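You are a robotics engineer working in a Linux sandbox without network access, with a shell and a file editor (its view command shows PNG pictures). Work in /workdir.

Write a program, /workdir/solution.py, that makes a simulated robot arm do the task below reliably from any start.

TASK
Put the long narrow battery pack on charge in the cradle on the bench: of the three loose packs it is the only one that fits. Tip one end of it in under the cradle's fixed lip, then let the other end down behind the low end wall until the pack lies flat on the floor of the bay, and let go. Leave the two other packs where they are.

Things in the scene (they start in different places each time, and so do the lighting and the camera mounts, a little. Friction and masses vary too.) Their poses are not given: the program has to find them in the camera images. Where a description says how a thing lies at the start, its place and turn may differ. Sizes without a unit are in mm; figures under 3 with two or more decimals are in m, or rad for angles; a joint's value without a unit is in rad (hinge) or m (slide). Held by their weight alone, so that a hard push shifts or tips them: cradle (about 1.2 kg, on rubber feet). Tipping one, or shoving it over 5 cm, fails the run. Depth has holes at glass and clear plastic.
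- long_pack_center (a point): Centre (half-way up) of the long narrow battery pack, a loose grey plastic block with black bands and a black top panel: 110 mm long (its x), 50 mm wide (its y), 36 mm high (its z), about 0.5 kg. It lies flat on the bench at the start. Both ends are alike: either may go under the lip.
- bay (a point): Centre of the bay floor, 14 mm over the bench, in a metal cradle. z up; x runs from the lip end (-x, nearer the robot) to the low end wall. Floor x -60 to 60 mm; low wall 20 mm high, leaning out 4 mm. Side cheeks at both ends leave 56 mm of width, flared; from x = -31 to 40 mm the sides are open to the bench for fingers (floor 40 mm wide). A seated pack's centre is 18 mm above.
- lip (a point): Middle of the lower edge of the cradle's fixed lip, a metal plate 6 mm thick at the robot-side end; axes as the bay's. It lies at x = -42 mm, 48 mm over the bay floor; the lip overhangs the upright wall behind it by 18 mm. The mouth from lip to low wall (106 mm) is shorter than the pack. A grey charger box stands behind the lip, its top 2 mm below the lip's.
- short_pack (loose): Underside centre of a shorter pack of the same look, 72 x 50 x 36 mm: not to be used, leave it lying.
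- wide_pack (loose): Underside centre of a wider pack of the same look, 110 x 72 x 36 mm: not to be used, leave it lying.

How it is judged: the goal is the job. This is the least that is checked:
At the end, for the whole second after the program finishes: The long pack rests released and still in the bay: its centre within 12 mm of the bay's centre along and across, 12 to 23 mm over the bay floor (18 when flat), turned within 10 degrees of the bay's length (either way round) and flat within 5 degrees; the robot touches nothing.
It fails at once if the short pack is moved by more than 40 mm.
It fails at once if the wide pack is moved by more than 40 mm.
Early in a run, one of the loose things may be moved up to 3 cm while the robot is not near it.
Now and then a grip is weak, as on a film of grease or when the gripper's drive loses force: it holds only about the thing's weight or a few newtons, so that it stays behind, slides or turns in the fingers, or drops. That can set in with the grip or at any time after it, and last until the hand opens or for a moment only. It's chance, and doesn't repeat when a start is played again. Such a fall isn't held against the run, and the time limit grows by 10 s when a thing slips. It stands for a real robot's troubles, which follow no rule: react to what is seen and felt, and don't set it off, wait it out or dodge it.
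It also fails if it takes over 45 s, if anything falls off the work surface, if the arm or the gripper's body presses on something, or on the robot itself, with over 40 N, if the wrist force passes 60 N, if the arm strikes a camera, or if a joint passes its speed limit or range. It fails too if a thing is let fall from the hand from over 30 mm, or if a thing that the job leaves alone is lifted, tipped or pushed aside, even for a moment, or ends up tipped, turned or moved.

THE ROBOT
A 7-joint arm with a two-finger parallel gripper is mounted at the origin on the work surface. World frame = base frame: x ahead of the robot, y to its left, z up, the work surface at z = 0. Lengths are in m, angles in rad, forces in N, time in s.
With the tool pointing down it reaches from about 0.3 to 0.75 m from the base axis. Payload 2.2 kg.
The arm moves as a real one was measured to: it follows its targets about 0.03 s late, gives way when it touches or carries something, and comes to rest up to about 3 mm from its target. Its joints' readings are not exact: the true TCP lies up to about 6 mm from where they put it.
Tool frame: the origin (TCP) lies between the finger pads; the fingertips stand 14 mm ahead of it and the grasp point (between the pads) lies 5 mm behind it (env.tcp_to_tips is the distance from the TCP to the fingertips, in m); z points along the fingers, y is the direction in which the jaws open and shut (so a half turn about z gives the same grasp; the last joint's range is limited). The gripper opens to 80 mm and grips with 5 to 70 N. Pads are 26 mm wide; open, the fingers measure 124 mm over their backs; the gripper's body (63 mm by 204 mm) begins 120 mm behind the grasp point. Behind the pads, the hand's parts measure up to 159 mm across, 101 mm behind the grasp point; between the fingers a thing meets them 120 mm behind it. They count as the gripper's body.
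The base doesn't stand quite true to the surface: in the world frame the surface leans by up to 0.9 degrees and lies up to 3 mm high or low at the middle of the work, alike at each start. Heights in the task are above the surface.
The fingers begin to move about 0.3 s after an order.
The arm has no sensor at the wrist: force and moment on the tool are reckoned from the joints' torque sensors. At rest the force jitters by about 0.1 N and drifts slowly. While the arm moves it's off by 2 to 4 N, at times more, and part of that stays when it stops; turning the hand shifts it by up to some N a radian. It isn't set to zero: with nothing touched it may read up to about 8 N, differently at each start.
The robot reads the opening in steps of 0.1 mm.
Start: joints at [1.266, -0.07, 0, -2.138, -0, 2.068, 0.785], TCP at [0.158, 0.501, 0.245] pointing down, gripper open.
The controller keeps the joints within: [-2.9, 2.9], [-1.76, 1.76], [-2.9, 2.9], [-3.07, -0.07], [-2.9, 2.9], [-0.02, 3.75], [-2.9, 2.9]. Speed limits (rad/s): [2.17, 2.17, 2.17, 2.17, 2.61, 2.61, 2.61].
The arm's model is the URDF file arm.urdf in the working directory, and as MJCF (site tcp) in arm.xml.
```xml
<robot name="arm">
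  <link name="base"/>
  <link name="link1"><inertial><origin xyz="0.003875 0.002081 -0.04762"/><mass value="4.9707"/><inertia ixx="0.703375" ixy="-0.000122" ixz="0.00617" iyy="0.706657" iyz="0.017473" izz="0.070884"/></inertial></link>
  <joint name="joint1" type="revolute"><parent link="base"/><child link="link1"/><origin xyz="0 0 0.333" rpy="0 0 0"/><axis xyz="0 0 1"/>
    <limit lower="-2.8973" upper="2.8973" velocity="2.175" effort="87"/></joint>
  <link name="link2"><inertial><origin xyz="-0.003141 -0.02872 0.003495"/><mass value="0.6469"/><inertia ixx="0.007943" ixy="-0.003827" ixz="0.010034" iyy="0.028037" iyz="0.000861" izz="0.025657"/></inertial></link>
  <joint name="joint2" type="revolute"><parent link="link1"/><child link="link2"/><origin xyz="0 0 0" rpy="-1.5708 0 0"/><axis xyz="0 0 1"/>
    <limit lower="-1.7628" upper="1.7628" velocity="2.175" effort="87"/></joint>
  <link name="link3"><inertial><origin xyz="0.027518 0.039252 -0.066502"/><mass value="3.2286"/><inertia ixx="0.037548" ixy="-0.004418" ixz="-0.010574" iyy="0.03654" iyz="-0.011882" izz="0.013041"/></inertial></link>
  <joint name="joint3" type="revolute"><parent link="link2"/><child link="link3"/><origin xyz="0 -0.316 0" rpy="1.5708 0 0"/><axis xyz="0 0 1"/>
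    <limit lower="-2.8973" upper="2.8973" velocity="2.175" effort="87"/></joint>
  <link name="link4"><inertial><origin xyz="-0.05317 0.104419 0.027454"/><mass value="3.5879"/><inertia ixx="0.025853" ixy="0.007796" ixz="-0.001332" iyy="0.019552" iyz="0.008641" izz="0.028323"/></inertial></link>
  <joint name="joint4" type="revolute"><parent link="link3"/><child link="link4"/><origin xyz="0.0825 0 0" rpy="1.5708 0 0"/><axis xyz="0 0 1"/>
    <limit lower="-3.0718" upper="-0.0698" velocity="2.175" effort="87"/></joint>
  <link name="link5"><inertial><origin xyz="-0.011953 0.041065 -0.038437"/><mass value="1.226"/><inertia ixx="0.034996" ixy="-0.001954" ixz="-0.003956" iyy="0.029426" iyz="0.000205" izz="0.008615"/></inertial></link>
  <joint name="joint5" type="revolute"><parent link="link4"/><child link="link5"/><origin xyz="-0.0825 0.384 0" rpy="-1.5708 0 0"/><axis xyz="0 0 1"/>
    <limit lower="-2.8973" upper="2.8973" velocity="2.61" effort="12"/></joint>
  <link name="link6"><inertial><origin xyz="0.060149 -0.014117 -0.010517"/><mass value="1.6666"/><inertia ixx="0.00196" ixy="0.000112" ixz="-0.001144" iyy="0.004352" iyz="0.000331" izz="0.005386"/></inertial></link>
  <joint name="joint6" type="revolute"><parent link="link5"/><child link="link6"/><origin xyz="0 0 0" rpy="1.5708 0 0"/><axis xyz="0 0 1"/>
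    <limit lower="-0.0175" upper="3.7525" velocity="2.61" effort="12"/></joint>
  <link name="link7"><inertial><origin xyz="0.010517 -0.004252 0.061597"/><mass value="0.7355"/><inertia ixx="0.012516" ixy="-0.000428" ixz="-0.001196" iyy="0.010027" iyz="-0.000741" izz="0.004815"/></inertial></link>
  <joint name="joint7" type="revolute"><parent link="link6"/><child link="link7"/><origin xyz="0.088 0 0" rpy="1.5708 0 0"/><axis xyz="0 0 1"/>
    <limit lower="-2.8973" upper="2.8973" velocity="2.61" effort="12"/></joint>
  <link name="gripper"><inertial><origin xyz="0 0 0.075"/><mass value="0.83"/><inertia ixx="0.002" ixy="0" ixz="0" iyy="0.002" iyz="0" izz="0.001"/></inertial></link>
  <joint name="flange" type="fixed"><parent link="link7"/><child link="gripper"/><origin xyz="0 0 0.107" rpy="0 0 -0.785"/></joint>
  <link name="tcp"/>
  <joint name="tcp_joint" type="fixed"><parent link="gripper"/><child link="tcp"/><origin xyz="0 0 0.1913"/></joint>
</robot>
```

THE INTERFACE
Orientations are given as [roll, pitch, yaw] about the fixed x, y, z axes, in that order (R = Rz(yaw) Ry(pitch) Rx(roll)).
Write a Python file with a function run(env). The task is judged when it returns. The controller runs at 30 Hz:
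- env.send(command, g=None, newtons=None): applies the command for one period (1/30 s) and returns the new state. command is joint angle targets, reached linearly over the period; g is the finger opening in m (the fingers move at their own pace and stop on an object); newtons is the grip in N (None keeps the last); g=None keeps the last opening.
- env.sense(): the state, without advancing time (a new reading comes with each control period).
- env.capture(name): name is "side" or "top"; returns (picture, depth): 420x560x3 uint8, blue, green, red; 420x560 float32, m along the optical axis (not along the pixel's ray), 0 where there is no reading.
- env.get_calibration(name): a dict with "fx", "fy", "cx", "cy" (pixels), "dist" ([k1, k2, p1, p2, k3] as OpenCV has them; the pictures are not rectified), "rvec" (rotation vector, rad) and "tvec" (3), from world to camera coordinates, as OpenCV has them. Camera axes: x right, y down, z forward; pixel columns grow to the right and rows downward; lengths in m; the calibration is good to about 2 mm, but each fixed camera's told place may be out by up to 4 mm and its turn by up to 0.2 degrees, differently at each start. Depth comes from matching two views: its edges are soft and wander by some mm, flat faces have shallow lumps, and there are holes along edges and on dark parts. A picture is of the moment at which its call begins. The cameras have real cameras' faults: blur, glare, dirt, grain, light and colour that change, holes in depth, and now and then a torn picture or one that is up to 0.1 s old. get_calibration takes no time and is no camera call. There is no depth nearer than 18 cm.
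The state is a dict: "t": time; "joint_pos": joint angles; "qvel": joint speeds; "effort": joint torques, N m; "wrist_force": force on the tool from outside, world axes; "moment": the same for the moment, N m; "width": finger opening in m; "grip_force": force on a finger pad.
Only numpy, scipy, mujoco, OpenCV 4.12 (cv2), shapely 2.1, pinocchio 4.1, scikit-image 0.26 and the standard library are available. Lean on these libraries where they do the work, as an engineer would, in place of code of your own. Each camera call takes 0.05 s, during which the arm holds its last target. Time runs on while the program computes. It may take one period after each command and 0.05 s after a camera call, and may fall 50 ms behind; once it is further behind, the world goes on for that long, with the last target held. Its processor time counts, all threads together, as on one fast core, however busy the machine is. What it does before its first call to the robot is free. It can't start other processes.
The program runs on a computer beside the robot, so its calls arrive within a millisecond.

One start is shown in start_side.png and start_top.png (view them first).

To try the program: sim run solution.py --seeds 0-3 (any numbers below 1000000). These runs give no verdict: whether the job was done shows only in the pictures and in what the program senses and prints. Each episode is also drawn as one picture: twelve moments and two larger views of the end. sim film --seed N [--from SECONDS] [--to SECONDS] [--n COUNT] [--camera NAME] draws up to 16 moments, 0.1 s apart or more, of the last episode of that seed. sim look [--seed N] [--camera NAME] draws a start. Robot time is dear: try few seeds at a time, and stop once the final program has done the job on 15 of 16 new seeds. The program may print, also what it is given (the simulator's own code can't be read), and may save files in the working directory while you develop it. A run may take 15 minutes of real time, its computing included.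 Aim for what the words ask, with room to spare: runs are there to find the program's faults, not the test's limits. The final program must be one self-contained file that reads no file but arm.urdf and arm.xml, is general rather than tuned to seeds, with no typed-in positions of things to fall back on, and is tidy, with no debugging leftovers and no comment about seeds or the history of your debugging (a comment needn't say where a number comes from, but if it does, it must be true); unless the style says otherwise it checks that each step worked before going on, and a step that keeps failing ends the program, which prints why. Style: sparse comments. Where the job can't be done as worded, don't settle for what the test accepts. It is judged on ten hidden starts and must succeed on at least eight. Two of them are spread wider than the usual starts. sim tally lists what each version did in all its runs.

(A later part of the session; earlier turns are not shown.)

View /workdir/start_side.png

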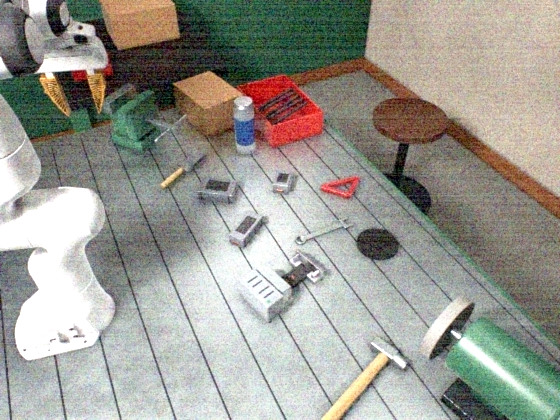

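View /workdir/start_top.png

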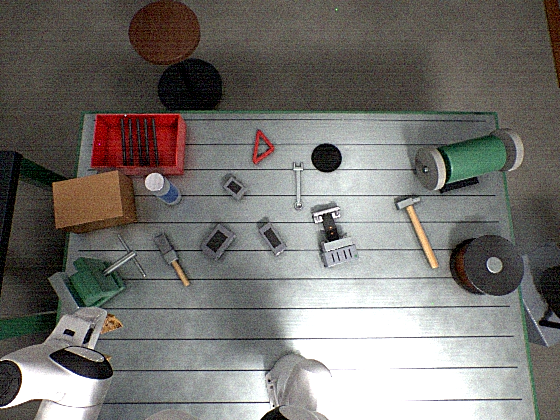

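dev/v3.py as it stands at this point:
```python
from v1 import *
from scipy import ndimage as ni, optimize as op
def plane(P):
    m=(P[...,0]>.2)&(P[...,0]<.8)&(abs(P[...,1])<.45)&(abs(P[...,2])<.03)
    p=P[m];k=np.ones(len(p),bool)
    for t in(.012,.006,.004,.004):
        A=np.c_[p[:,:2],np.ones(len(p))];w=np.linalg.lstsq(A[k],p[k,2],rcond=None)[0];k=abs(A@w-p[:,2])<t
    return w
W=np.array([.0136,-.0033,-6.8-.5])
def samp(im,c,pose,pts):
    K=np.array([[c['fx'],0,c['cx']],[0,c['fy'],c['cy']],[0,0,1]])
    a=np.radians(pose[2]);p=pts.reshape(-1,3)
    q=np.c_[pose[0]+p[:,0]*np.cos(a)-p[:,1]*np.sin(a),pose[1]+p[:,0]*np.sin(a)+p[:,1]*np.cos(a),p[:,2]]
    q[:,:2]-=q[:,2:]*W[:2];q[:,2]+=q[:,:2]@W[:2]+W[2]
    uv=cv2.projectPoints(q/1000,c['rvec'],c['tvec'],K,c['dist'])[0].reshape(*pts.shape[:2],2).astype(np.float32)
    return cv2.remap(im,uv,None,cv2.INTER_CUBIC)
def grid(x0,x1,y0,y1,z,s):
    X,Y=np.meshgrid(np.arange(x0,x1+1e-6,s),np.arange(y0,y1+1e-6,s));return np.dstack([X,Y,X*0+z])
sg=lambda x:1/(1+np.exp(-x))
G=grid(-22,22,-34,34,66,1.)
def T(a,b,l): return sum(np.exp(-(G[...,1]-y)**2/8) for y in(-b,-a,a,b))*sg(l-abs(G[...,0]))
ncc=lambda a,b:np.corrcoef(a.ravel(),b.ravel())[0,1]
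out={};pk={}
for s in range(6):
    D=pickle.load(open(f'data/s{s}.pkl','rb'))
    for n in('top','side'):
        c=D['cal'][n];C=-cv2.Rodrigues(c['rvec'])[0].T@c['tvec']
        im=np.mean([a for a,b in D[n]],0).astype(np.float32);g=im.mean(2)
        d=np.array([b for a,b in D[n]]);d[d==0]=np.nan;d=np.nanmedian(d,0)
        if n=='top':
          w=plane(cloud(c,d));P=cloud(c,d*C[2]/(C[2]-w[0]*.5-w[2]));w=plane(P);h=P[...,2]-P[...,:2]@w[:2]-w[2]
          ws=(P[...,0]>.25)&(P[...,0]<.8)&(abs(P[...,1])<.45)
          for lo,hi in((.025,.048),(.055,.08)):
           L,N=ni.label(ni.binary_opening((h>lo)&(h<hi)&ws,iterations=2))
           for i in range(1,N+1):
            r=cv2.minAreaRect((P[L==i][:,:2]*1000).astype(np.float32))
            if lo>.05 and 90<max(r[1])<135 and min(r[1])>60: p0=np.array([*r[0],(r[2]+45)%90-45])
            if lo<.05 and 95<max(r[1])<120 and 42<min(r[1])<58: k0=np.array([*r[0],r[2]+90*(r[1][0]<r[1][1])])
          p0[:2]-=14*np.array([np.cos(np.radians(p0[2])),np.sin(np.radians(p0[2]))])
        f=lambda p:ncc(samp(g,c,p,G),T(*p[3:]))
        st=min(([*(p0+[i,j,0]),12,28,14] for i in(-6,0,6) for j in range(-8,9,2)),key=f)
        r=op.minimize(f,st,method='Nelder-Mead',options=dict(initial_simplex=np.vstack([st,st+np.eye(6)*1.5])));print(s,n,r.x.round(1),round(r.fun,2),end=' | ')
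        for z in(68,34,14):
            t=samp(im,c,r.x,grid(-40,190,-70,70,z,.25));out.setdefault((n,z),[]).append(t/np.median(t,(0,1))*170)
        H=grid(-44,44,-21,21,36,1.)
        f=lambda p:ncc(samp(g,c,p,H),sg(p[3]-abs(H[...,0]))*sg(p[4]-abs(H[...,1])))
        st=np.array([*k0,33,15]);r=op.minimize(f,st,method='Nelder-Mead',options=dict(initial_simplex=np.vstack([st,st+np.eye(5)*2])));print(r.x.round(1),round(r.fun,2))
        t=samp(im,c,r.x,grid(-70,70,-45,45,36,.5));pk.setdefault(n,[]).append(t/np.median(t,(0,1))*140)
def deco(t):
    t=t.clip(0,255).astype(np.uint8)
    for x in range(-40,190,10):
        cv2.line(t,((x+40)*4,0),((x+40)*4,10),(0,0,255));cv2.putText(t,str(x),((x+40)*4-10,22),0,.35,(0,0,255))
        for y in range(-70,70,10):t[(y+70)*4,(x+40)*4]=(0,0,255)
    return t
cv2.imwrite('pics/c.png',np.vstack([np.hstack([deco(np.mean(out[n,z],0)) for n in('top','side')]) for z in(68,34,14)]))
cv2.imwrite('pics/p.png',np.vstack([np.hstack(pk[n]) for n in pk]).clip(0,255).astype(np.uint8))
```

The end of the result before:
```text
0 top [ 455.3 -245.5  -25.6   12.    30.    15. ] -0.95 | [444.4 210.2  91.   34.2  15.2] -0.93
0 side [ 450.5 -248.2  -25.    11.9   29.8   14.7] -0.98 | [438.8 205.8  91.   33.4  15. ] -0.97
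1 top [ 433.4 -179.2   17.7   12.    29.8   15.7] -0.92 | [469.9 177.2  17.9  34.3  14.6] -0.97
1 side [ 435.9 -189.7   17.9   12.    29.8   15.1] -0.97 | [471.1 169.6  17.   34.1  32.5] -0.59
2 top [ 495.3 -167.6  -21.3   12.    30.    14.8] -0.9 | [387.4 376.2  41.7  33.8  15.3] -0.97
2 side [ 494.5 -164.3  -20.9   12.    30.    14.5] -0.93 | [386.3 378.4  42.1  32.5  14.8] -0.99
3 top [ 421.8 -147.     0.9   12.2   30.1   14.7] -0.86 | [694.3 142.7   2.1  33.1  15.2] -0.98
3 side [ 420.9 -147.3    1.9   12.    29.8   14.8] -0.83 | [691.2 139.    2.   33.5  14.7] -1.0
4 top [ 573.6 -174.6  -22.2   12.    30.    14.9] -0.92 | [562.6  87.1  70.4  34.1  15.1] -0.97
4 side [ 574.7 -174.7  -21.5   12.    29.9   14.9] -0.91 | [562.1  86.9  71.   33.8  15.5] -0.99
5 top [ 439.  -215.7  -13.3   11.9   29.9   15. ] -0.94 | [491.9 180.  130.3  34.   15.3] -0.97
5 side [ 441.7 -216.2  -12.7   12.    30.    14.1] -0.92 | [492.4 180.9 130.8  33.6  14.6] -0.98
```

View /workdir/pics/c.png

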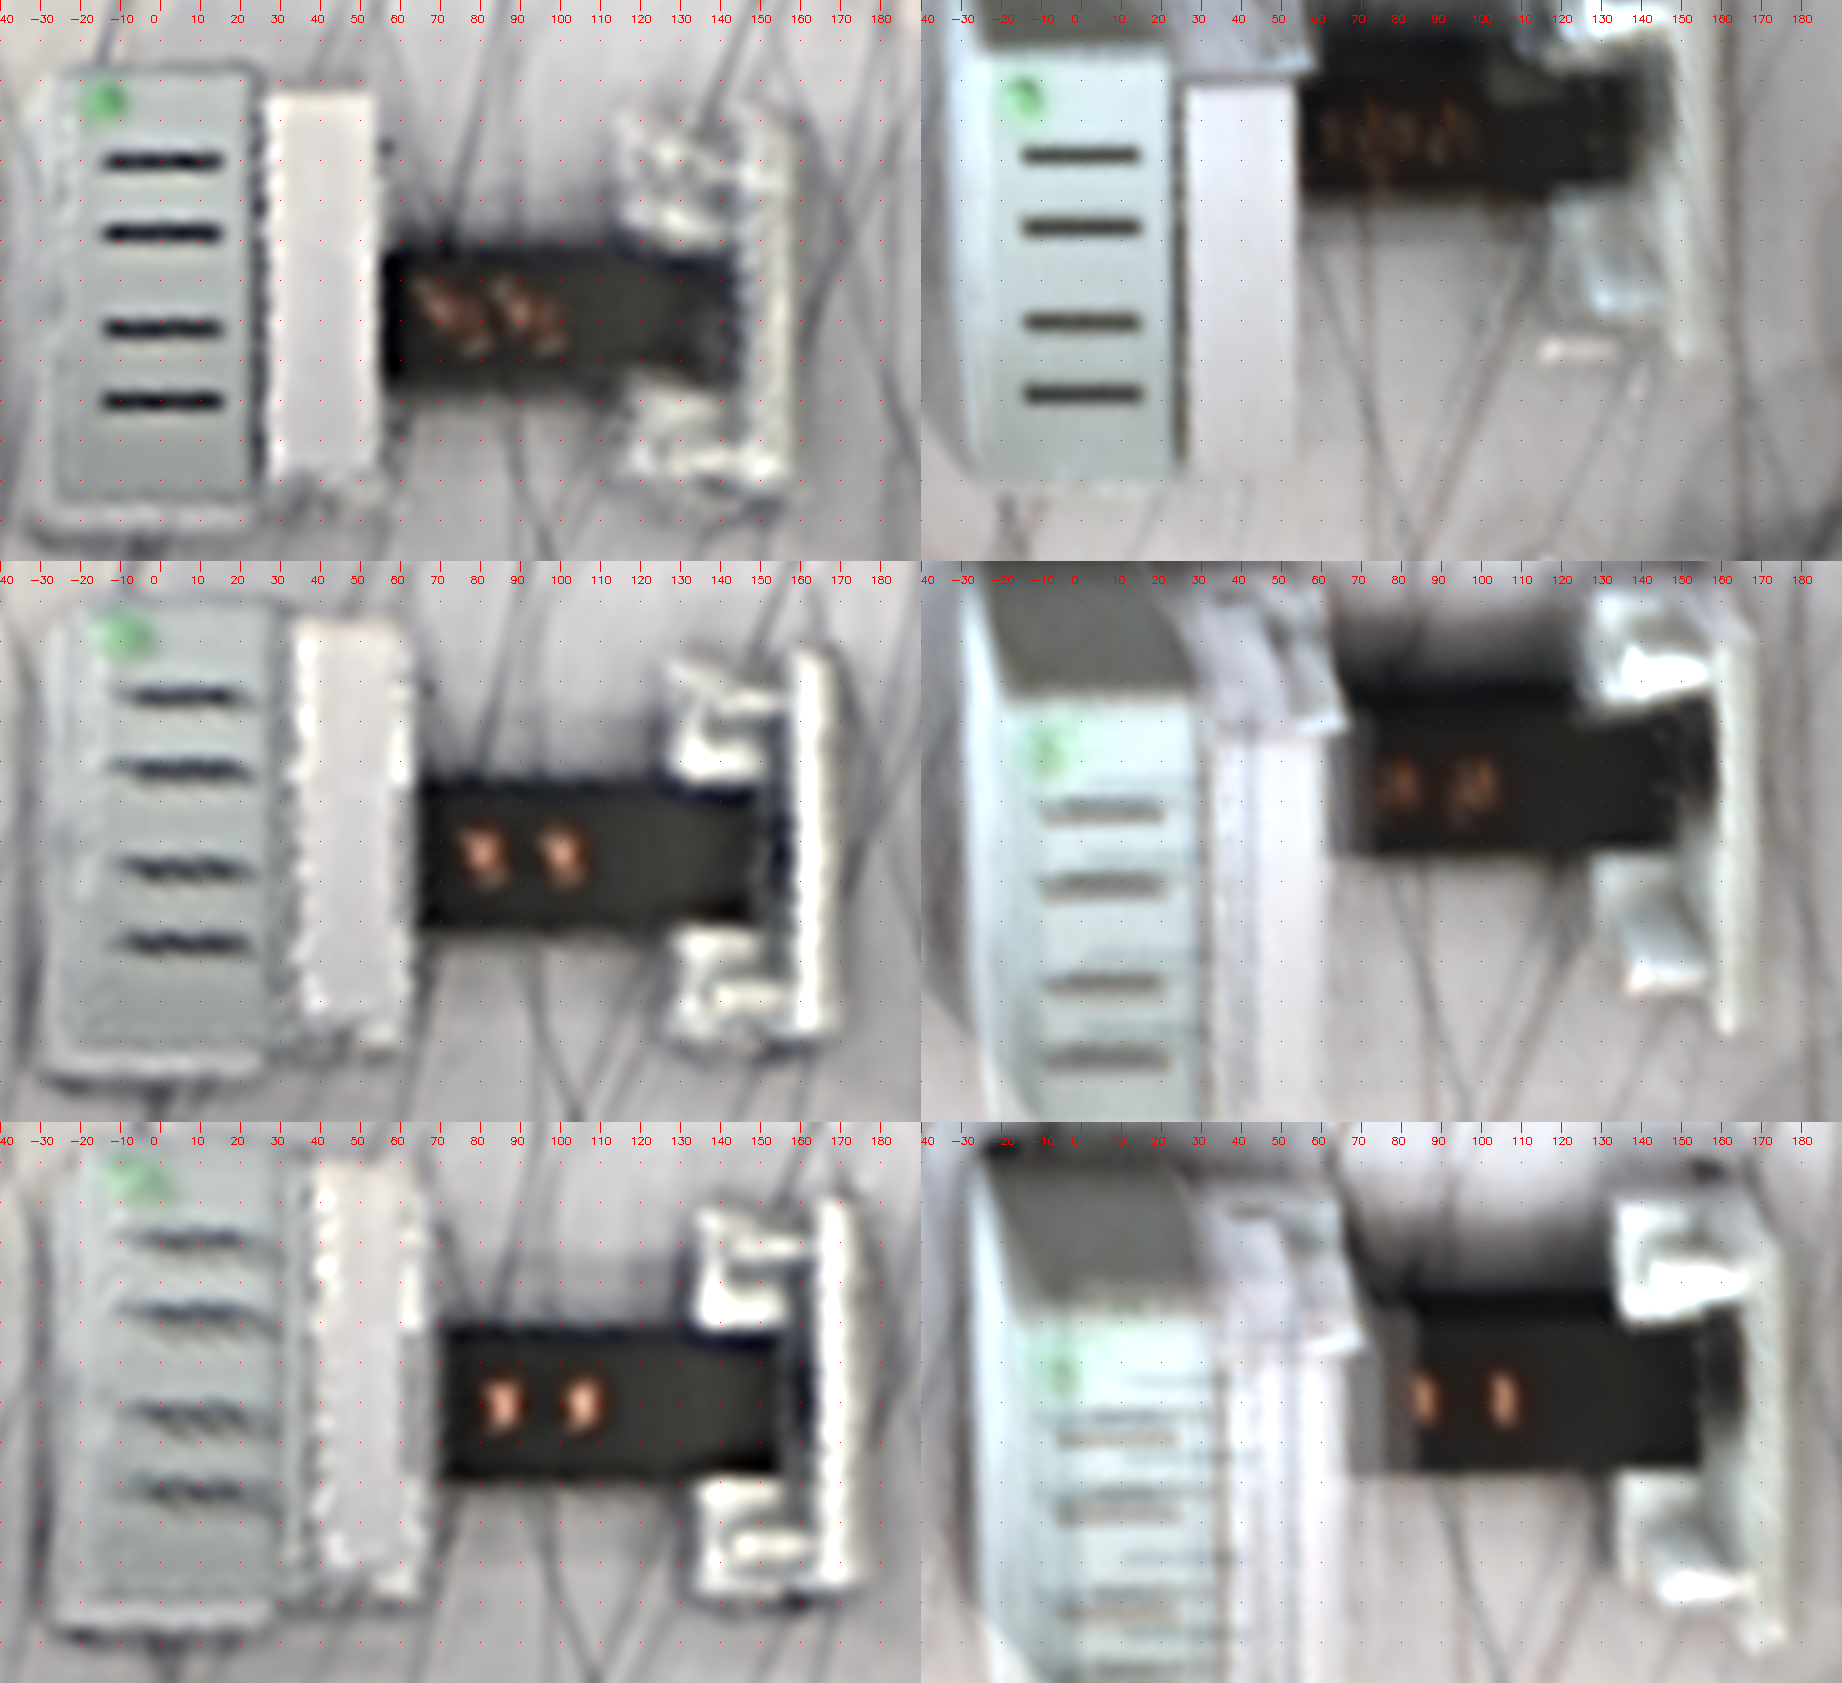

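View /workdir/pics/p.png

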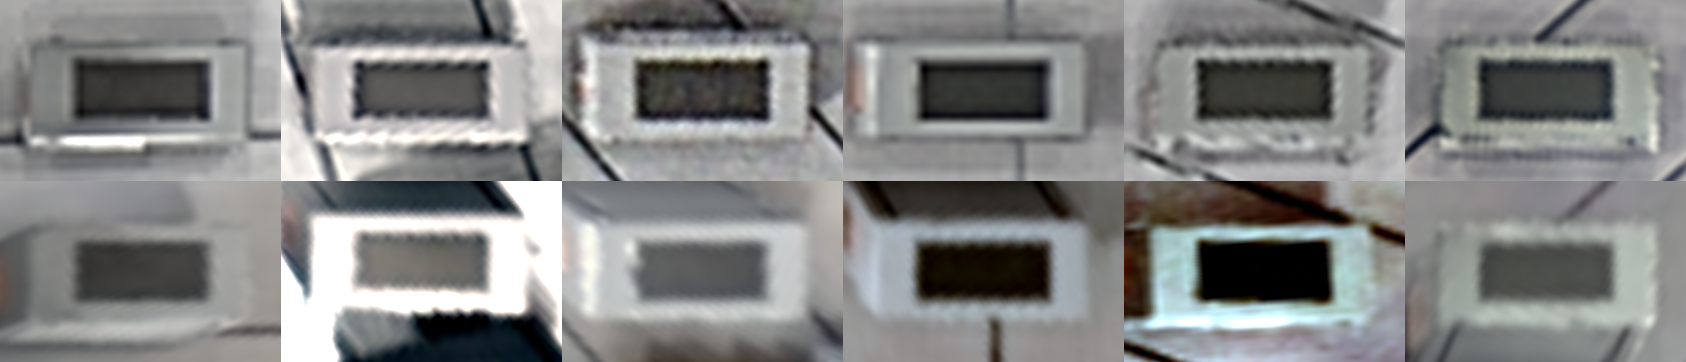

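```bash
cd /workdir; cat > dev/base.py <<'E'
"""Put the long battery pack in its charging cradle.

Poses are 4x4 matrices in the world frame. A pack's frame is at its centre.
"""
import itertools

import cv2
import mujoco
import numpy as np
from scipy import ndimage, optimize
from scipy.spatial.transform import Rotation
from scipy.special import expit

MM = 1e-3
DT = 1 / 30
PACK = np.array([110, 50, 36]) * MM
FLOOR_HEIGHT = 14 * MM
WORK_MIDDLE = np.array([0.5, 0.0, 0.0])


class Failure(Exception):
    """The job cannot go on."""


def pose(x=0.0, y=0.0, z=0.0, roll=0.0, pitch=0.0, yaw=0.0):
    T = np.eye(4)
    T[:3, :3] = Rotation.from_euler("xyz", [roll, pitch, yaw]).as_matrix()
    T[:3, 3] = x, y, z
    return T


def inverse(T):
    return np.linalg.inv(T)


def apply(T, points):
    return points @ T[:3, :3].T + T[:3, 3]


def angles(T):
    return Rotation.from_matrix(T[:3, :3]).as_euler("xyz")


def shifted(T, offset):
    T = T.copy()
    T[:3, 3] += offset
    return T


def turn_between(A, B):
    return Rotation.from_matrix(B[:3, :3] @ A[:3, :3].T).as_rotvec()


def blend(A, B, s):
    T = shifted(A, s * (B[:3, 3] - A[:3, 3]))
    T[:3, :3] = Rotation.from_rotvec(s * turn_between(A, B)).as_matrix() @ A[:3, :3]
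    return T


def patch(x0, x1, y0, y1, z, step):
    """Grid of points on a level rectangle; arguments and result in mm."""
    x, y = np.meshgrid(np.arange(x0, x1 + 1e-6, step), np.arange(y0, y1 + 1e-6, step))
    return np.column_stack([x.ravel(), y.ravel(), np.full(x.size, z)])


def correlation(a, b):
    a, b = a - a.mean(), b - b.mean()
    return a @ b / np.sqrt((a @ a) * (b @ b) + 1e-12)


# A marking is a set of points on a thing, with the brightness expected at each.

def panel_marking():
    p = patch(-45, 45, -21, 21, 18, 1.5)
    return p * MM, -expit(33.5 - abs(p[:, 0])) * expit(15 - abs(p[:, 1]))


def vent_marking():
    p = patch(-117, -75, -36, 36, 52, 1.5)
    slots = sum(np.exp(-(p[:, 1] - y) ** 2 / 8) for y in (-30, -12, 12, 30))
    return p * MM, -slots * expit(15 - abs(p[:, 0] + 96))


def contact_marking():
    p = patch(2, 18, -12, 12, 0.5, 1.0)
    return p * MM, np.exp(-(p[:, 0] - 10) ** 2 / 10) * expit(5 - abs(p[:, 1]))


PANEL, VENTS, CONTACT = panel_marking(), vent_marking(), contact_marking()


class Camera:
    def __init__(self, env, name):
        self.env, self.name = env, name
        c = env.get_calibration(name)
        self.K = np.array([[c["fx"], 0, c["cx"]], [0, c["fy"], c["cy"]], [0, 0, 1]])
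        self.dist = np.asarray(c["dist"], float)
        self.R = cv2.Rodrigues(np.asarray(c["rvec"], float))[0]
        self.place = -self.R.T @ np.ravel(c["tvec"])
        pixels = np.stack(np.meshgrid(np.arange(560.0), np.arange(420.0)), -1)
        flat = cv2.undistortPoints(pixels.reshape(-1, 1, 2), self.K, self.dist).reshape(420, 560, 2)
        self.rays = (np.dstack([flat, np.ones((420, 560))]) @ self.R).astype(np.float32)
        self.depth_scale = 1.0

    def look(self, frames):
        """Merge several frames, leaving out each pixel's extremes."""
        shots = [self.env.capture(self.name) for _ in range(frames)]
        grey = np.array([cv2.cvtColor(s[0], cv2.COLOR_BGR2GRAY) for s in shots], np.float32)
        self.grey = (grey.sum(0) - grey.min(0) - grey.max(0)) / (frames - 2)
        depth = np.array([s[1] for s in shots])
        count = (depth > 0).sum(0)
        self.depth = np.where(count > 0, depth.sum(0) / np.maximum(count, 1), np.nan).astype(np.float32)

    def cloud(self):
        return self.rays * (self.depth * self.depth_scale)[..., None] + self.place.astype(np.float32)

    def project(self, points):
        p = (points - self.place) @ self.R.T
        x, y = p[:, 0] / p[:, 2], p[:, 1] / p[:, 2]
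        k1, k2, p1, p2, k3 = self.dist
        r = x * x + y * y
        k = 1 + r * (k1 + r * (k2 + r * k3))
        u = x * k + 2 * p1 * x * y + p2 * (r + 2 * x * x)
        v = y * k + 2 * p2 * x * y + p1 * (r + 2 * y * y)
        return self.K[1, 1] * v + self.K[1, 2], self.K[0, 0] * u + self.K[0, 2]

    def sample(self, image, points):
        return ndimage.map_coordinates(image, self.project(points), order=1, mode="nearest")

    def match(self, T, marking):
        return correlation(self.sample(self.grey, apply(T, marking[0])), marking[1])

    def bench_slope(self):
        """Slope of the bench; its known height also fixes the depth scale."""
        p = self.cloud()[::3, ::3].reshape(-1, 3) - WORK_MIDDLE
        p = p[(abs(p) < [0.3, 0.45, 0.035]).all(1)]
        A = np.column_stack([p[:, :2], np.ones(len(p))])
        plane = np.array([0, 0, np.median(p[:, 2])])
        for limit in (12, 6, 4, 4):
            near = abs(A @ plane - p[:, 2]) < limit * MM
            plane = np.linalg.lstsq(A[near], p[near, 2], rcond=None)[0]
        self.depth_scale *= float(self.place[2] / (self.place[2] - plane[2]))
        return plane[:2]


def refine(score, T, xs=(0,), ys=(0,), yaws=(0,)):
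    """Slide and turn T in its own plane to the best score, from a grid of starts (mm, degrees)."""
    def moved(v):
        c, s = np.cos(np.radians(v[2])), np.sin(np.radians(v[2]))
        return T @ np.array([[c, -s, 0, v[0] * MM], [s, c, 0, v[1] * MM], [0, 0, 1, 0], [0, 0, 0, 1]])

    def cost(v):
        return -score(moved(v))

    start = np.array(min(itertools.product(xs, ys, yaws), key=cost), float)
    best = optimize.minimize(cost, start, method="Nelder-Mead", options={
        "initial_simplex": np.vstack([start, start + 1.5 * np.eye(3)]), "xatol": 0.05, "fatol": 1e-3})
    return moved(best.x), -best.fun


class Vision:
    def __init__(self, env):
        self.top, self.side = Camera(env, "top"), Camera(env, "side")
        self.top.look(6)
        self.side.look(6)
        slope = (self.top.bench_slope() + self.side.bench_slope()) / 2
        self.bench = pose(*WORK_MIDDLE, roll=slope[1], pitch=-slope[0])

    def blobs(self, low, high):
        """Rectangles (pose on the bench, length, width) of the things with tops between two heights."""
        world = self.top.cloud()
        p = apply(inverse(self.bench).astype(np.float32), world)
        reach = np.hypot(world[..., 0], world[..., 1])
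        mask = (p[..., 2] > low) & (p[..., 2] < high) & (reach > 0.22) & (reach < 0.9)
        mask = cv2.morphologyEx(mask.astype(np.uint8), cv2.MORPH_OPEN, np.ones((3, 3), np.uint8))
        labels, _ = ndimage.label(mask)
        for i, box in enumerate(ndimage.find_objects(labels), 1):
            points = p[box][labels[box] == i]
            if len(points) < 100:
                continue
            centre, (a, b), turn = cv2.minAreaRect(np.ascontiguousarray(points[:, :2]))
            yaw = np.radians(turn + 90 * (a < b))
            yield self.bench @ pose(*centre, yaw=yaw), max(a, b), min(a, b)

    def fit_bay(self, camera, guess):
        T, _ = refine(lambda T: camera.match(T, VENTS), guess, range(-12, 13, 6), range(-15, 16, 3))
        pivot = pose(x=-96 * MM)
        back = inverse(pivot)
        T, score = refine(lambda T: 0.7 * camera.match(T @ back, VENTS) + 0.3 * camera.match(T @ back, CONTACT),
                          T @ pivot, yaws=range(-4, 5))
        return T @ back, score

    def find_bay(self):
        found = []
        for T, length, width in self.blobs(54 * MM, 80 * MM):
            if 85 * MM < length < 135 * MM and 60 * MM < width < 100 * MM:
                for yaw in (np.pi / 2, -np.pi / 2):
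                    guess = T @ pose(yaw=yaw) @ pose(x=82 * MM, z=FLOOR_HEIGHT)
                    if guess[:2, 0] @ T[:2, 3] > -0.1:
                        found.append(self.fit_bay(self.top, guess))
        top, score = max(found, key=lambda f: f[1])
        side, s2 = self.fit_bay(self.side, top)
        return top, score, side, s2

    def find_pack(self):
        found = []
        for T, length, width in self.blobs(24 * MM, 48 * MM):
            if 90 * MM < length < 130 * MM and 38 * MM < width < 66 * MM:
                found.append(refine(lambda T: self.top.match(T, PANEL), T @ pose(z=PACK[2] / 2),
                                    (-4, 0, 4), (-4, 0, 4), (-6, 0, 6)))
        top, score = max(found, key=lambda f: f[1])
        side, s2 = refine(lambda T: self.side.match(T, PANEL), top, range(-10, 11, 5), range(-10, 11, 5))
        return top, score, side, s2


class Arm:
    LOWER = np.array([-2.8, -1.7, -2.8, -3.0, -2.8, 0.05, -2.8])
    UPPER = np.array([2.8, 1.7, 2.8, -0.5, 2.8, 3.65, 2.8])
    MAX_STEP = 0.8 * DT * np.array([2.17] * 4 + [2.61] * 3)

    def __init__(self, env, model):
        self.env, self.model, self.data = env, model, mujoco.MjData(model)
        self.state = env.sense()
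        self.q = np.array(self.state["joint_pos"])
        self.target = self.forward(self.q)
        self.trim = np.zeros(7)

    def forward(self, q):
        self.data.qpos[:] = q
        mujoco.mj_kinematics(self.model, self.data)
        T = np.eye(4)
        T[:3, :3], T[:3, 3] = self.data.site("tcp").xmat.reshape(3, 3), self.data.site("tcp").xpos
        return T

    def solve(self, T, q, iterations=4):
        J = np.zeros((6, 7))
        for _ in range(iterations):
            now = self.forward(q)
            mujoco.mj_comPos(self.model, self.data)
            mujoco.mj_jacSite(self.model, self.data, J[:3], J[3:], self.model.site("tcp").id)
            J[:, 2] = 0  # the elbow stays upright
            error = np.r_[T[:3, 3] - now[:3, 3], turn_between(now, T)]
            step = J.T @ np.linalg.solve(J @ J.T + 1e-4 * np.eye(6), error)
            q = np.clip(q + step / max(1, abs(step).max() / 0.3), self.LOWER, self.UPPER)
        return q

    @property
    def tcp(self):
        return self.forward(self.state["joint_pos"])

    def step(self, T=None, opening=None, newtons=None):
        if T is not None:
            self.target = T
        change = self.solve(self.target, self.q) - self.q
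        self.q = self.q + change / max(1, (abs(change) / self.MAX_STEP).max())
        self.state = self.env.send(self.q + self.trim, opening, newtons)

    def move(self, T, seconds):
        start = self.target
        for s in np.linspace(0, 1, int(seconds / DT) + 2)[1:]:
            self.step(blend(start, T, s * s * (3 - 2 * s)))

    def settle(self, seconds):
        for i in range(round(seconds / DT)):
            if i > 1:
                self.trim += 0.3 * (self.q - self.state["joint_pos"])
            self.step()
E
cat > dev/rec.py <<'E'

import pickle as _pk
class Rec:
    def __init__(s,env): s.e=env; s.log=[]; s.pics=[]; s.tcp_to_tips=env.tcp_to_tips; s.notes={}
    def send(s,q,g=None,newtons=None):
        st=s.e.send(q,g,newtons); s.log.append((np.array(q),st)); return st
    def sense(s): return s.e.sense()
    def get_calibration(s,n): return s.e.get_calibration(n)
    def capture(s,n):
        st=s.e.sense(); r=s.e.capture(n); s.pics.append((n,st,r)); return r
_run=run
def run(env):
    r=Rec(env)
    try: _run(r)
    finally:
        cal={n:env.get_calibration(n) for n in('top','side')}
        k='%08d'%(abs(cal['top']['tvec'][0])*1e8); print('REC',k)
        _pk.dump(dict(cal=cal,log=r.log,pics=r.pics,notes=r.notes),open('data/r%s.pkl'%k,'wb'))
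def fmt(T): return str(np.round(T[:3,3]*1e3,1))+str(np.degrees(angles(T)).round(1))
E
cat > dev/e1.py <<'E'

def run(env):
    cv2.setNumThreads(1)
    model=mujoco.MjModel.from_xml_path('arm.xml')
    arm=Arm(env,model); v=Vision(env)
    bt,s1,bs,s2=v.find_bay(); print('bay',fmt(bt),s1,fmt(bs),s2)
    bay=blend(bt,bs,.5)
    for i in range(60): arm.step()
    v.top.look(4);v.side.look(4)
    pt,s1,ps,s2=v.find_pack(); print('pack',fmt(pt),s1,fmt(ps),s2, env.sense()['t'])
    p=blend(pt,ps,.5)
    if p[:2,0]@p[:2,3]<0: p=p@pose(yaw=np.pi)
    G=pose(z=4*MM,roll=np.pi); g=p@G
    arm.step(opening=.074)
    arm.move(shifted(g,[0,0,.22]),1.8); arm.move(shifted(g,[0,0,.05]),.9); print('pre',fmt(inverse(arm.target)@arm.tcp)); arm.settle(.4);print('pre',fmt(inverse(arm.target)@arm.tcp))
    v.top.look(4);v.side.look(4)
    arm.move(g,.8); arm.settle(.3)
    arm.step(opening=0.,newtons=60)
    for i in range(30): arm.step()
    print('grip',fmt(inverse(arm.target)@arm.tcp),arm.state)
    held=inverse(arm.tcp)@p; print(fmt(held))
    arm.move(shifted(g,[0,0,.07]),.8)
    H=bay@pose(x=.04,z=.075)@G
    arm.move(H,2.); arm.settle(.5); v.top.look(4);v.side.look(4);print('pre',fmt(inverse(arm.target)@arm.tcp))
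    H=bay@pose(x=.036,z=.062,pitch=-.33)@G
    arm.move(H,1.); arm.settle(.5); v.top.look(4);v.side.look(4);print('pre',fmt(inverse(arm.target)@arm.tcp))
    env.notes.update(bt=bt,bs=bs,pt=pt,ps=ps,held=held,bench=v.bench,scale=v.side.depth_scale)
    for x,z,a in((.023,.039,-.33),(.003,.039,-.33),(0.,.021,0),(0,.014,0)):
        arm.move(bay@pose(x=x,z=z,pitch=a)@G,1.2); print(fmt(inverse(bay)@arm.tcp@inverse(G)),arm.state['wrist_force'].round(1))
    arm.step(opening=.074)
    for i in range(25): arm.step()
    arm.move(shifted(arm.target,[0,0,.12]),1.);v.top.look(4);v.side.look(4)
E
cat > dev/go.sh <<'E'
#!/bin/bash
# go.sh seeds files...
s=$1; shift; cat "$@" dev/rec.py > dev/_t.py
sim run dev/_t.py --seeds $s > dev/_out.txt; cat dev/_out.txt
awk '/^seed/{s=$2; sub(":","",s)} /REC/{print "mv data/r"$2".pkl data/run"s".pkl"}' dev/_out.txt | sh
E
chmod +x dev/go.sh; dev/go.sh 2-4 dev/base.py dev/e1.py; ls pics
```

```text
seed 2: stopped at 21.76 s: the program stopped with an error, or used up its computing time (21.76 s, 0.06 s of it while the program computed)
  peaks (forces smoothed over 0.04 s; joint_speed as a share of its limit): {'wrist_N': 29.84, 'joint_speed': 0.43}
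  printed:
    Traceback (most recent call last):
      File "/workdir/dev/_t.py", line 317, in run
        _pk.dump(dict(cal=cal,log=r.log,pics=r.pics,notes=r.notes),open('data/r%s.pkl'%k,'wb'))
        ~~~~~~~~^^^^^^^^^^^^^^^^^^^^^^^^^^^^^^^^^^^^^^^^^^^^^^^^^^^^^^^^^^^^^^^^^^^^^^^^^^^^^^^
    OSError: [Errno 27] File too large
    bay [ 584.4 -202.3   16. ][  0.2  -1.  -21.4] 0.9116428136428659 [ 583.5 -200.3   16. ][  0.2  -1.  -21.8] 0.9158314911303391
    pack [387.2 376.3  15. ][-0.8 -0.6 41.6] 0.9807175984555679 [386.  378.2  14.9][-0.8 -0.6 42.1] 0.9818845102544503 3.0583
    pre [-0.9 -0.   3.1][ 0.1 -0.2  0. ]
    pre [-1.1 -0.1  0.1][-0.  -0.2  0. ]
    grip [ 0.1  0.1 -0.3][-0. -0.  0.] {'t': 8.825, 'joint_pos': array([ 7.76196156e-01,  3.35257594e-01,  6.99712974e-04, -2.26850053e+00,
           -2.84195580e-02,  2.61277512e+00,  8.56013639e-01]), 'qvel': array([-9.04965079e-06, -3.21357864e-04,  6.03689229e-06, -2.96132429e-04,
           -4.06559244e-04,  7.79448487e-04, -9.50129167e-04]), 'effort': array([ 1.21450980e+00, -3.83547639e+01,  1.75723301e+00,  1.95487905e+01,
           -3.14384348e-01,  2.79807155e+00,  5.11708187e-03]), 'wrist_force': array([-0.5584974 , -1.37125197, -3.26503474]), 'moment': array([ 0.39944536,  0.20298235, -0.10367345]), 'grip_force': 59.966231882572174, 'width': 0.047664}
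    [-0.  -0.1  4.3][-180.    0.   -0.]
    pre [-1.   1.2 -0. ][-0.  -0.1  0. ]
    pre [-1.6  0.3  0.1][-0.  -0.2 -0. ]
    [23.1  0.7 39.3][  0.  -18.9   0. ] [-3.5 -0.8 -6.5]
    [ 8.1  0.9 40.7][  0.1 -19.4   0. ] [ 1.7 -4.8 -7.1]
    [ 5.  -0.2 34.1][-0.2 -1.  -0.1] [-6.4  0.4 18.1]
    [ 4.4 -0.2 32.5][-0.2 -0.8 -0.1] [-9.8  2.3 28.1]
    REC 02084587
seed 3: stopped at 21.70 s: the program stopped with an error, or used up its computing time (21.7 s)
  peaks (forces smoothed over 0.04 s; joint_speed as a share of its limit): {'wrist_N': 8.56, 'joint_speed': 0.5}
  printed:
    Traceback (most recent call last):
      File "/workdir/dev/_t.py", line 317, in run
        _pk.dump(dict(cal=cal,log=r.log,pics=r.pics,notes=r.notes),open('data/r%s.pkl'%k,'wb'))
        ~~~~~~~~^^^^^^^^^^^^^^^^^^^^^^^^^^^^^^^^^^^^^^^^^^^^^^^^^^^^^^^^^^^^^^^^^^^^^^^^^^^^^^^
    OSError: [Errno 27] File too large
    bay [ 516.6 -145.6   15.2][-0.4 -0.8  0.9] 0.8762929659088845 [ 515.7 -147.4   15.2][-0.4 -0.8  0.4] 0.8228596791050653
    pack [694.1 142.8  19.9][-0.4 -0.8  2. ] 0.9827627666784061 [690.9 138.8  19.8][-0.4 -0.8  1.9] 0.992338661609497 3.0
    pre [-0.7 -0.3  3.7][ 0.1 -0.2  0. ]
    pre [-1.1  0.4  0.7][-0.  -0.2  0. ]
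    grip [-0.2 -0.5 -0.3][-0.  -0.1 -0. ] {'t': 8.7667, 'joint_pos': array([ 2.03803967e-01,  7.30477541e-01,  5.64941815e-04, -1.56250663e+00,
           -1.30215467e-02,  2.30477479e+00,  9.63611518e-01]), 'qvel': array([ 0.00050744,  0.00091608, -0.00010874,  0.00068021,  0.00010835,
            0.00030258,  0.00114243]), 'effort': array([ 2.15125666e+00, -4.99458872e+01,  2.86164220e+00,  2.13247705e+01,
            2.19919673e-01,  2.31104879e+00,  3.17130805e-02]), 'wrist_force': array([ 1.22586409, -1.7831669 ,  0.1159996 ]), 'moment': array([ 0.1636166 ,  0.04444489, -0.07252883]), 'grip_force': 59.99612957239151, 'width': 0.047664}
    [0.2 0.5 4.3][-1.8e+02  1.0e-01  0.0e+00]
    pre [-2.1 -0.1  1. ][ 0.1 -0.2  0. ]
    pre [-1.3 -0.4 -0. ][ 0.1 -0.1  0. ]
    [22.6 -0.2 38.9][  0.  -18.8  -0.1] [ 3.1 -2.1 -5.3]
    [ 3.2 -0.6 37.9][ -0.  -18.7  -0.1] [-0.7 -1.8 -6.3]
    [ 0.8 -0.3 20.9][-0.1 -0.3 -0. ] [ 2.7 -3.  -5.3]
    [ 0.3 -0.1 19.1][-0.  -0.1 -0.1] [ 0.5 -2.2  5. ]
    REC 04431673
seed 4: stopped at 21.70 s: the program stopped with an error, or used up its computing time (21.7 s)
  peaks (forces smoothed over 0.04 s; joint_speed as a share of its limit): {'wrist_N': 8.38, 'joint_speed': 0.47}
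  printed:
    Traceback (most recent call last):
      File "/workdir/dev/_t.py", line 317, in run
        _pk.dump(dict(cal=cal,log=r.log,pics=r.pics,notes=r.notes),open('data/r%s.pkl'%k,'wb'))
        ~~~~~~~~^^^^^^^^^^^^^^^^^^^^^^^^^^^^^^^^^^^^^^^^^^^^^^^^^^^^^^^^^^^^^^^^^^^^^^^^^^^^^^^
    OSError: [Errno 27] File too large
    bay [ 661.3 -211.4   16.6][  0.1  -0.7 -22.7] 0.917336445922093 [ 663.6 -210.9   16.6][  0.1  -0.7 -22. ] 0.8911337181911971
    pack [562.2  87.2  18.5][-0.7 -0.1 70.5] 0.9823449333592564 [561.6  86.5  18.5][-0.7 -0.1 71.1] 0.9886245158543128 3.0
    pre [-0.3 -0.3  3.2][ 0.1 -0.1 -0. ]
    pre [-0.6 -0.9  0.1][ 0.2 -0.1 -0. ]
    grip [-0.   0.3 -0.5][-0.  0.  0.] {'t': 8.7667, 'joint_pos': array([ 1.54466728e-01,  3.88067795e-01, -1.13896635e-04, -2.16656663e+00,
           -8.26376660e-03,  2.56633550e+00, -2.89432781e-01]), 'qvel': array([ 0.00124204, -0.00039548, -0.00087627,  0.00026729, -0.00032595,
            0.00026651,  0.00034992]), 'effort': array([ 1.02756406e-01, -4.03241471e+01, -1.48411388e-02,  1.98060487e+01,
            1.30560504e-01,  2.73941877e+00,  3.11369713e-02]), 'wrist_force': array([-0.61692361,  1.24100309, -3.00080393]), 'moment': array([ 0.37678482,  0.11670408, -0.06308324]), 'grip_force': 59.99012142419815, 'width': 0.047664}
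    [ 0.  -0.3  4.5][-180.   -0.   -0.]
    pre [-1.   0.6  0.2][ 0.  -0.2  0.1]
    pre [-1.1 -0.4  0.2][-0.  -0.1 -0.1]
    [22.6  0.6 38.7][  0.  -18.8   0.1] [-1.1  6.  -7. ]
    [ 3.5  0.3 37.8][  0.  -18.8   0.1] [-1.6  5.3 -8.1]
    [ 0.8 -0.  20.7][-0.3 -0.3 -0.1] [ 0.5  5.  -6.3]
    [ 0.4 -0.1 18.9][-0.3 -0.1 -0.1] [-2.8  5.4  1.6]
    REC 00445945
seed 2 drawn, picture: /workdir/pics/film_9_2.png
seed 3 drawn, picture: /workdir/pics/film_9_3.png
seed 4 drawn, picture: /workdir/pics/film_9_4.png
3 run
c.png
film_9_2.png
film_9_3.png
film_9_4.png
look_1.png
p.png
v0.png
v1.png
v2.png
v3.png
v4.png
v5.png
```

View /workdir/pics/film_9_2.png

```bash
cd /workdir; ls -la data; rm data/run*; sim film --seed 3 --from 12 --to 19 --n 6 --camera side
```

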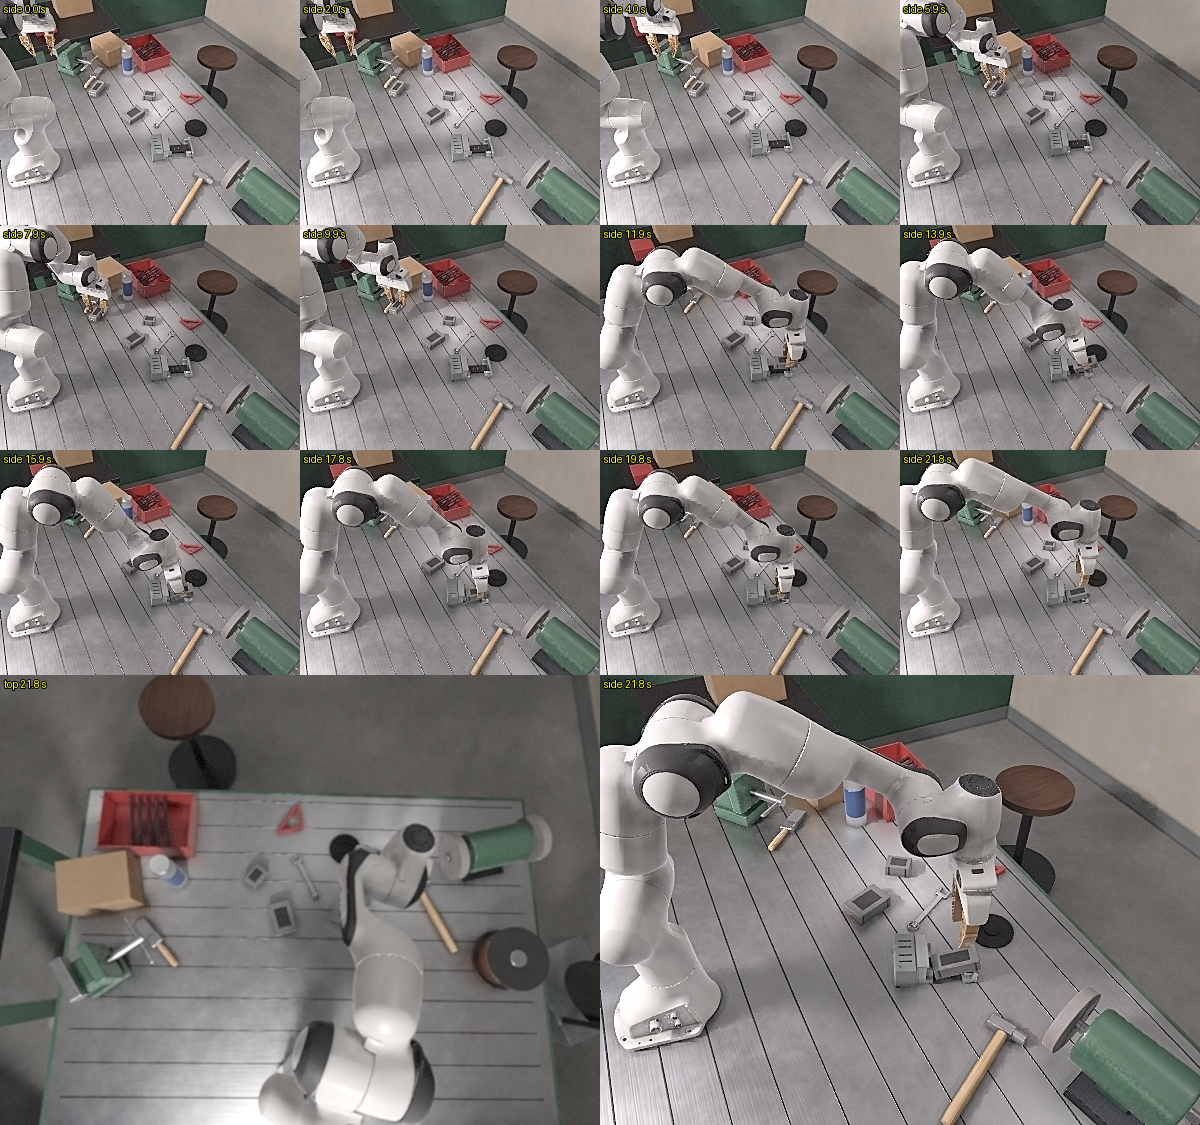

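```text
total 350984
drwxr-xr-x 2 agent agent     4096 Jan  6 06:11 .
drwxr-xr-x 5 agent agent     4096 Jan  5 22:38 ..
-rw-r--r-- 1 agent agent 67108864 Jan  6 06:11 run2.pkl
-rw-r--r-- 1 agent agent 67108864 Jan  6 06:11 run3.pkl
-rw-r--r-- 1 agent agent 67108864 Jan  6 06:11 run4.pkl
-rw-r--r-- 1 agent agent 26345131 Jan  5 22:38 s0.pkl
-rw-r--r-- 1 agent agent 26345131 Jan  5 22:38 s1.pkl
-rw-r--r-- 1 agent agent 26345131 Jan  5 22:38 s2.pkl
-rw-r--r-- 1 agent agent 26345131 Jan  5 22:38 s3.pkl
-rw-r--r-- 1 agent agent 26345131 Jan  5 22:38 s4.pkl
-rw-r--r-- 1 agent agent 26345131 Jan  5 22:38 s5.pkl
picture: /workdir/pics/part_0_3.png
```

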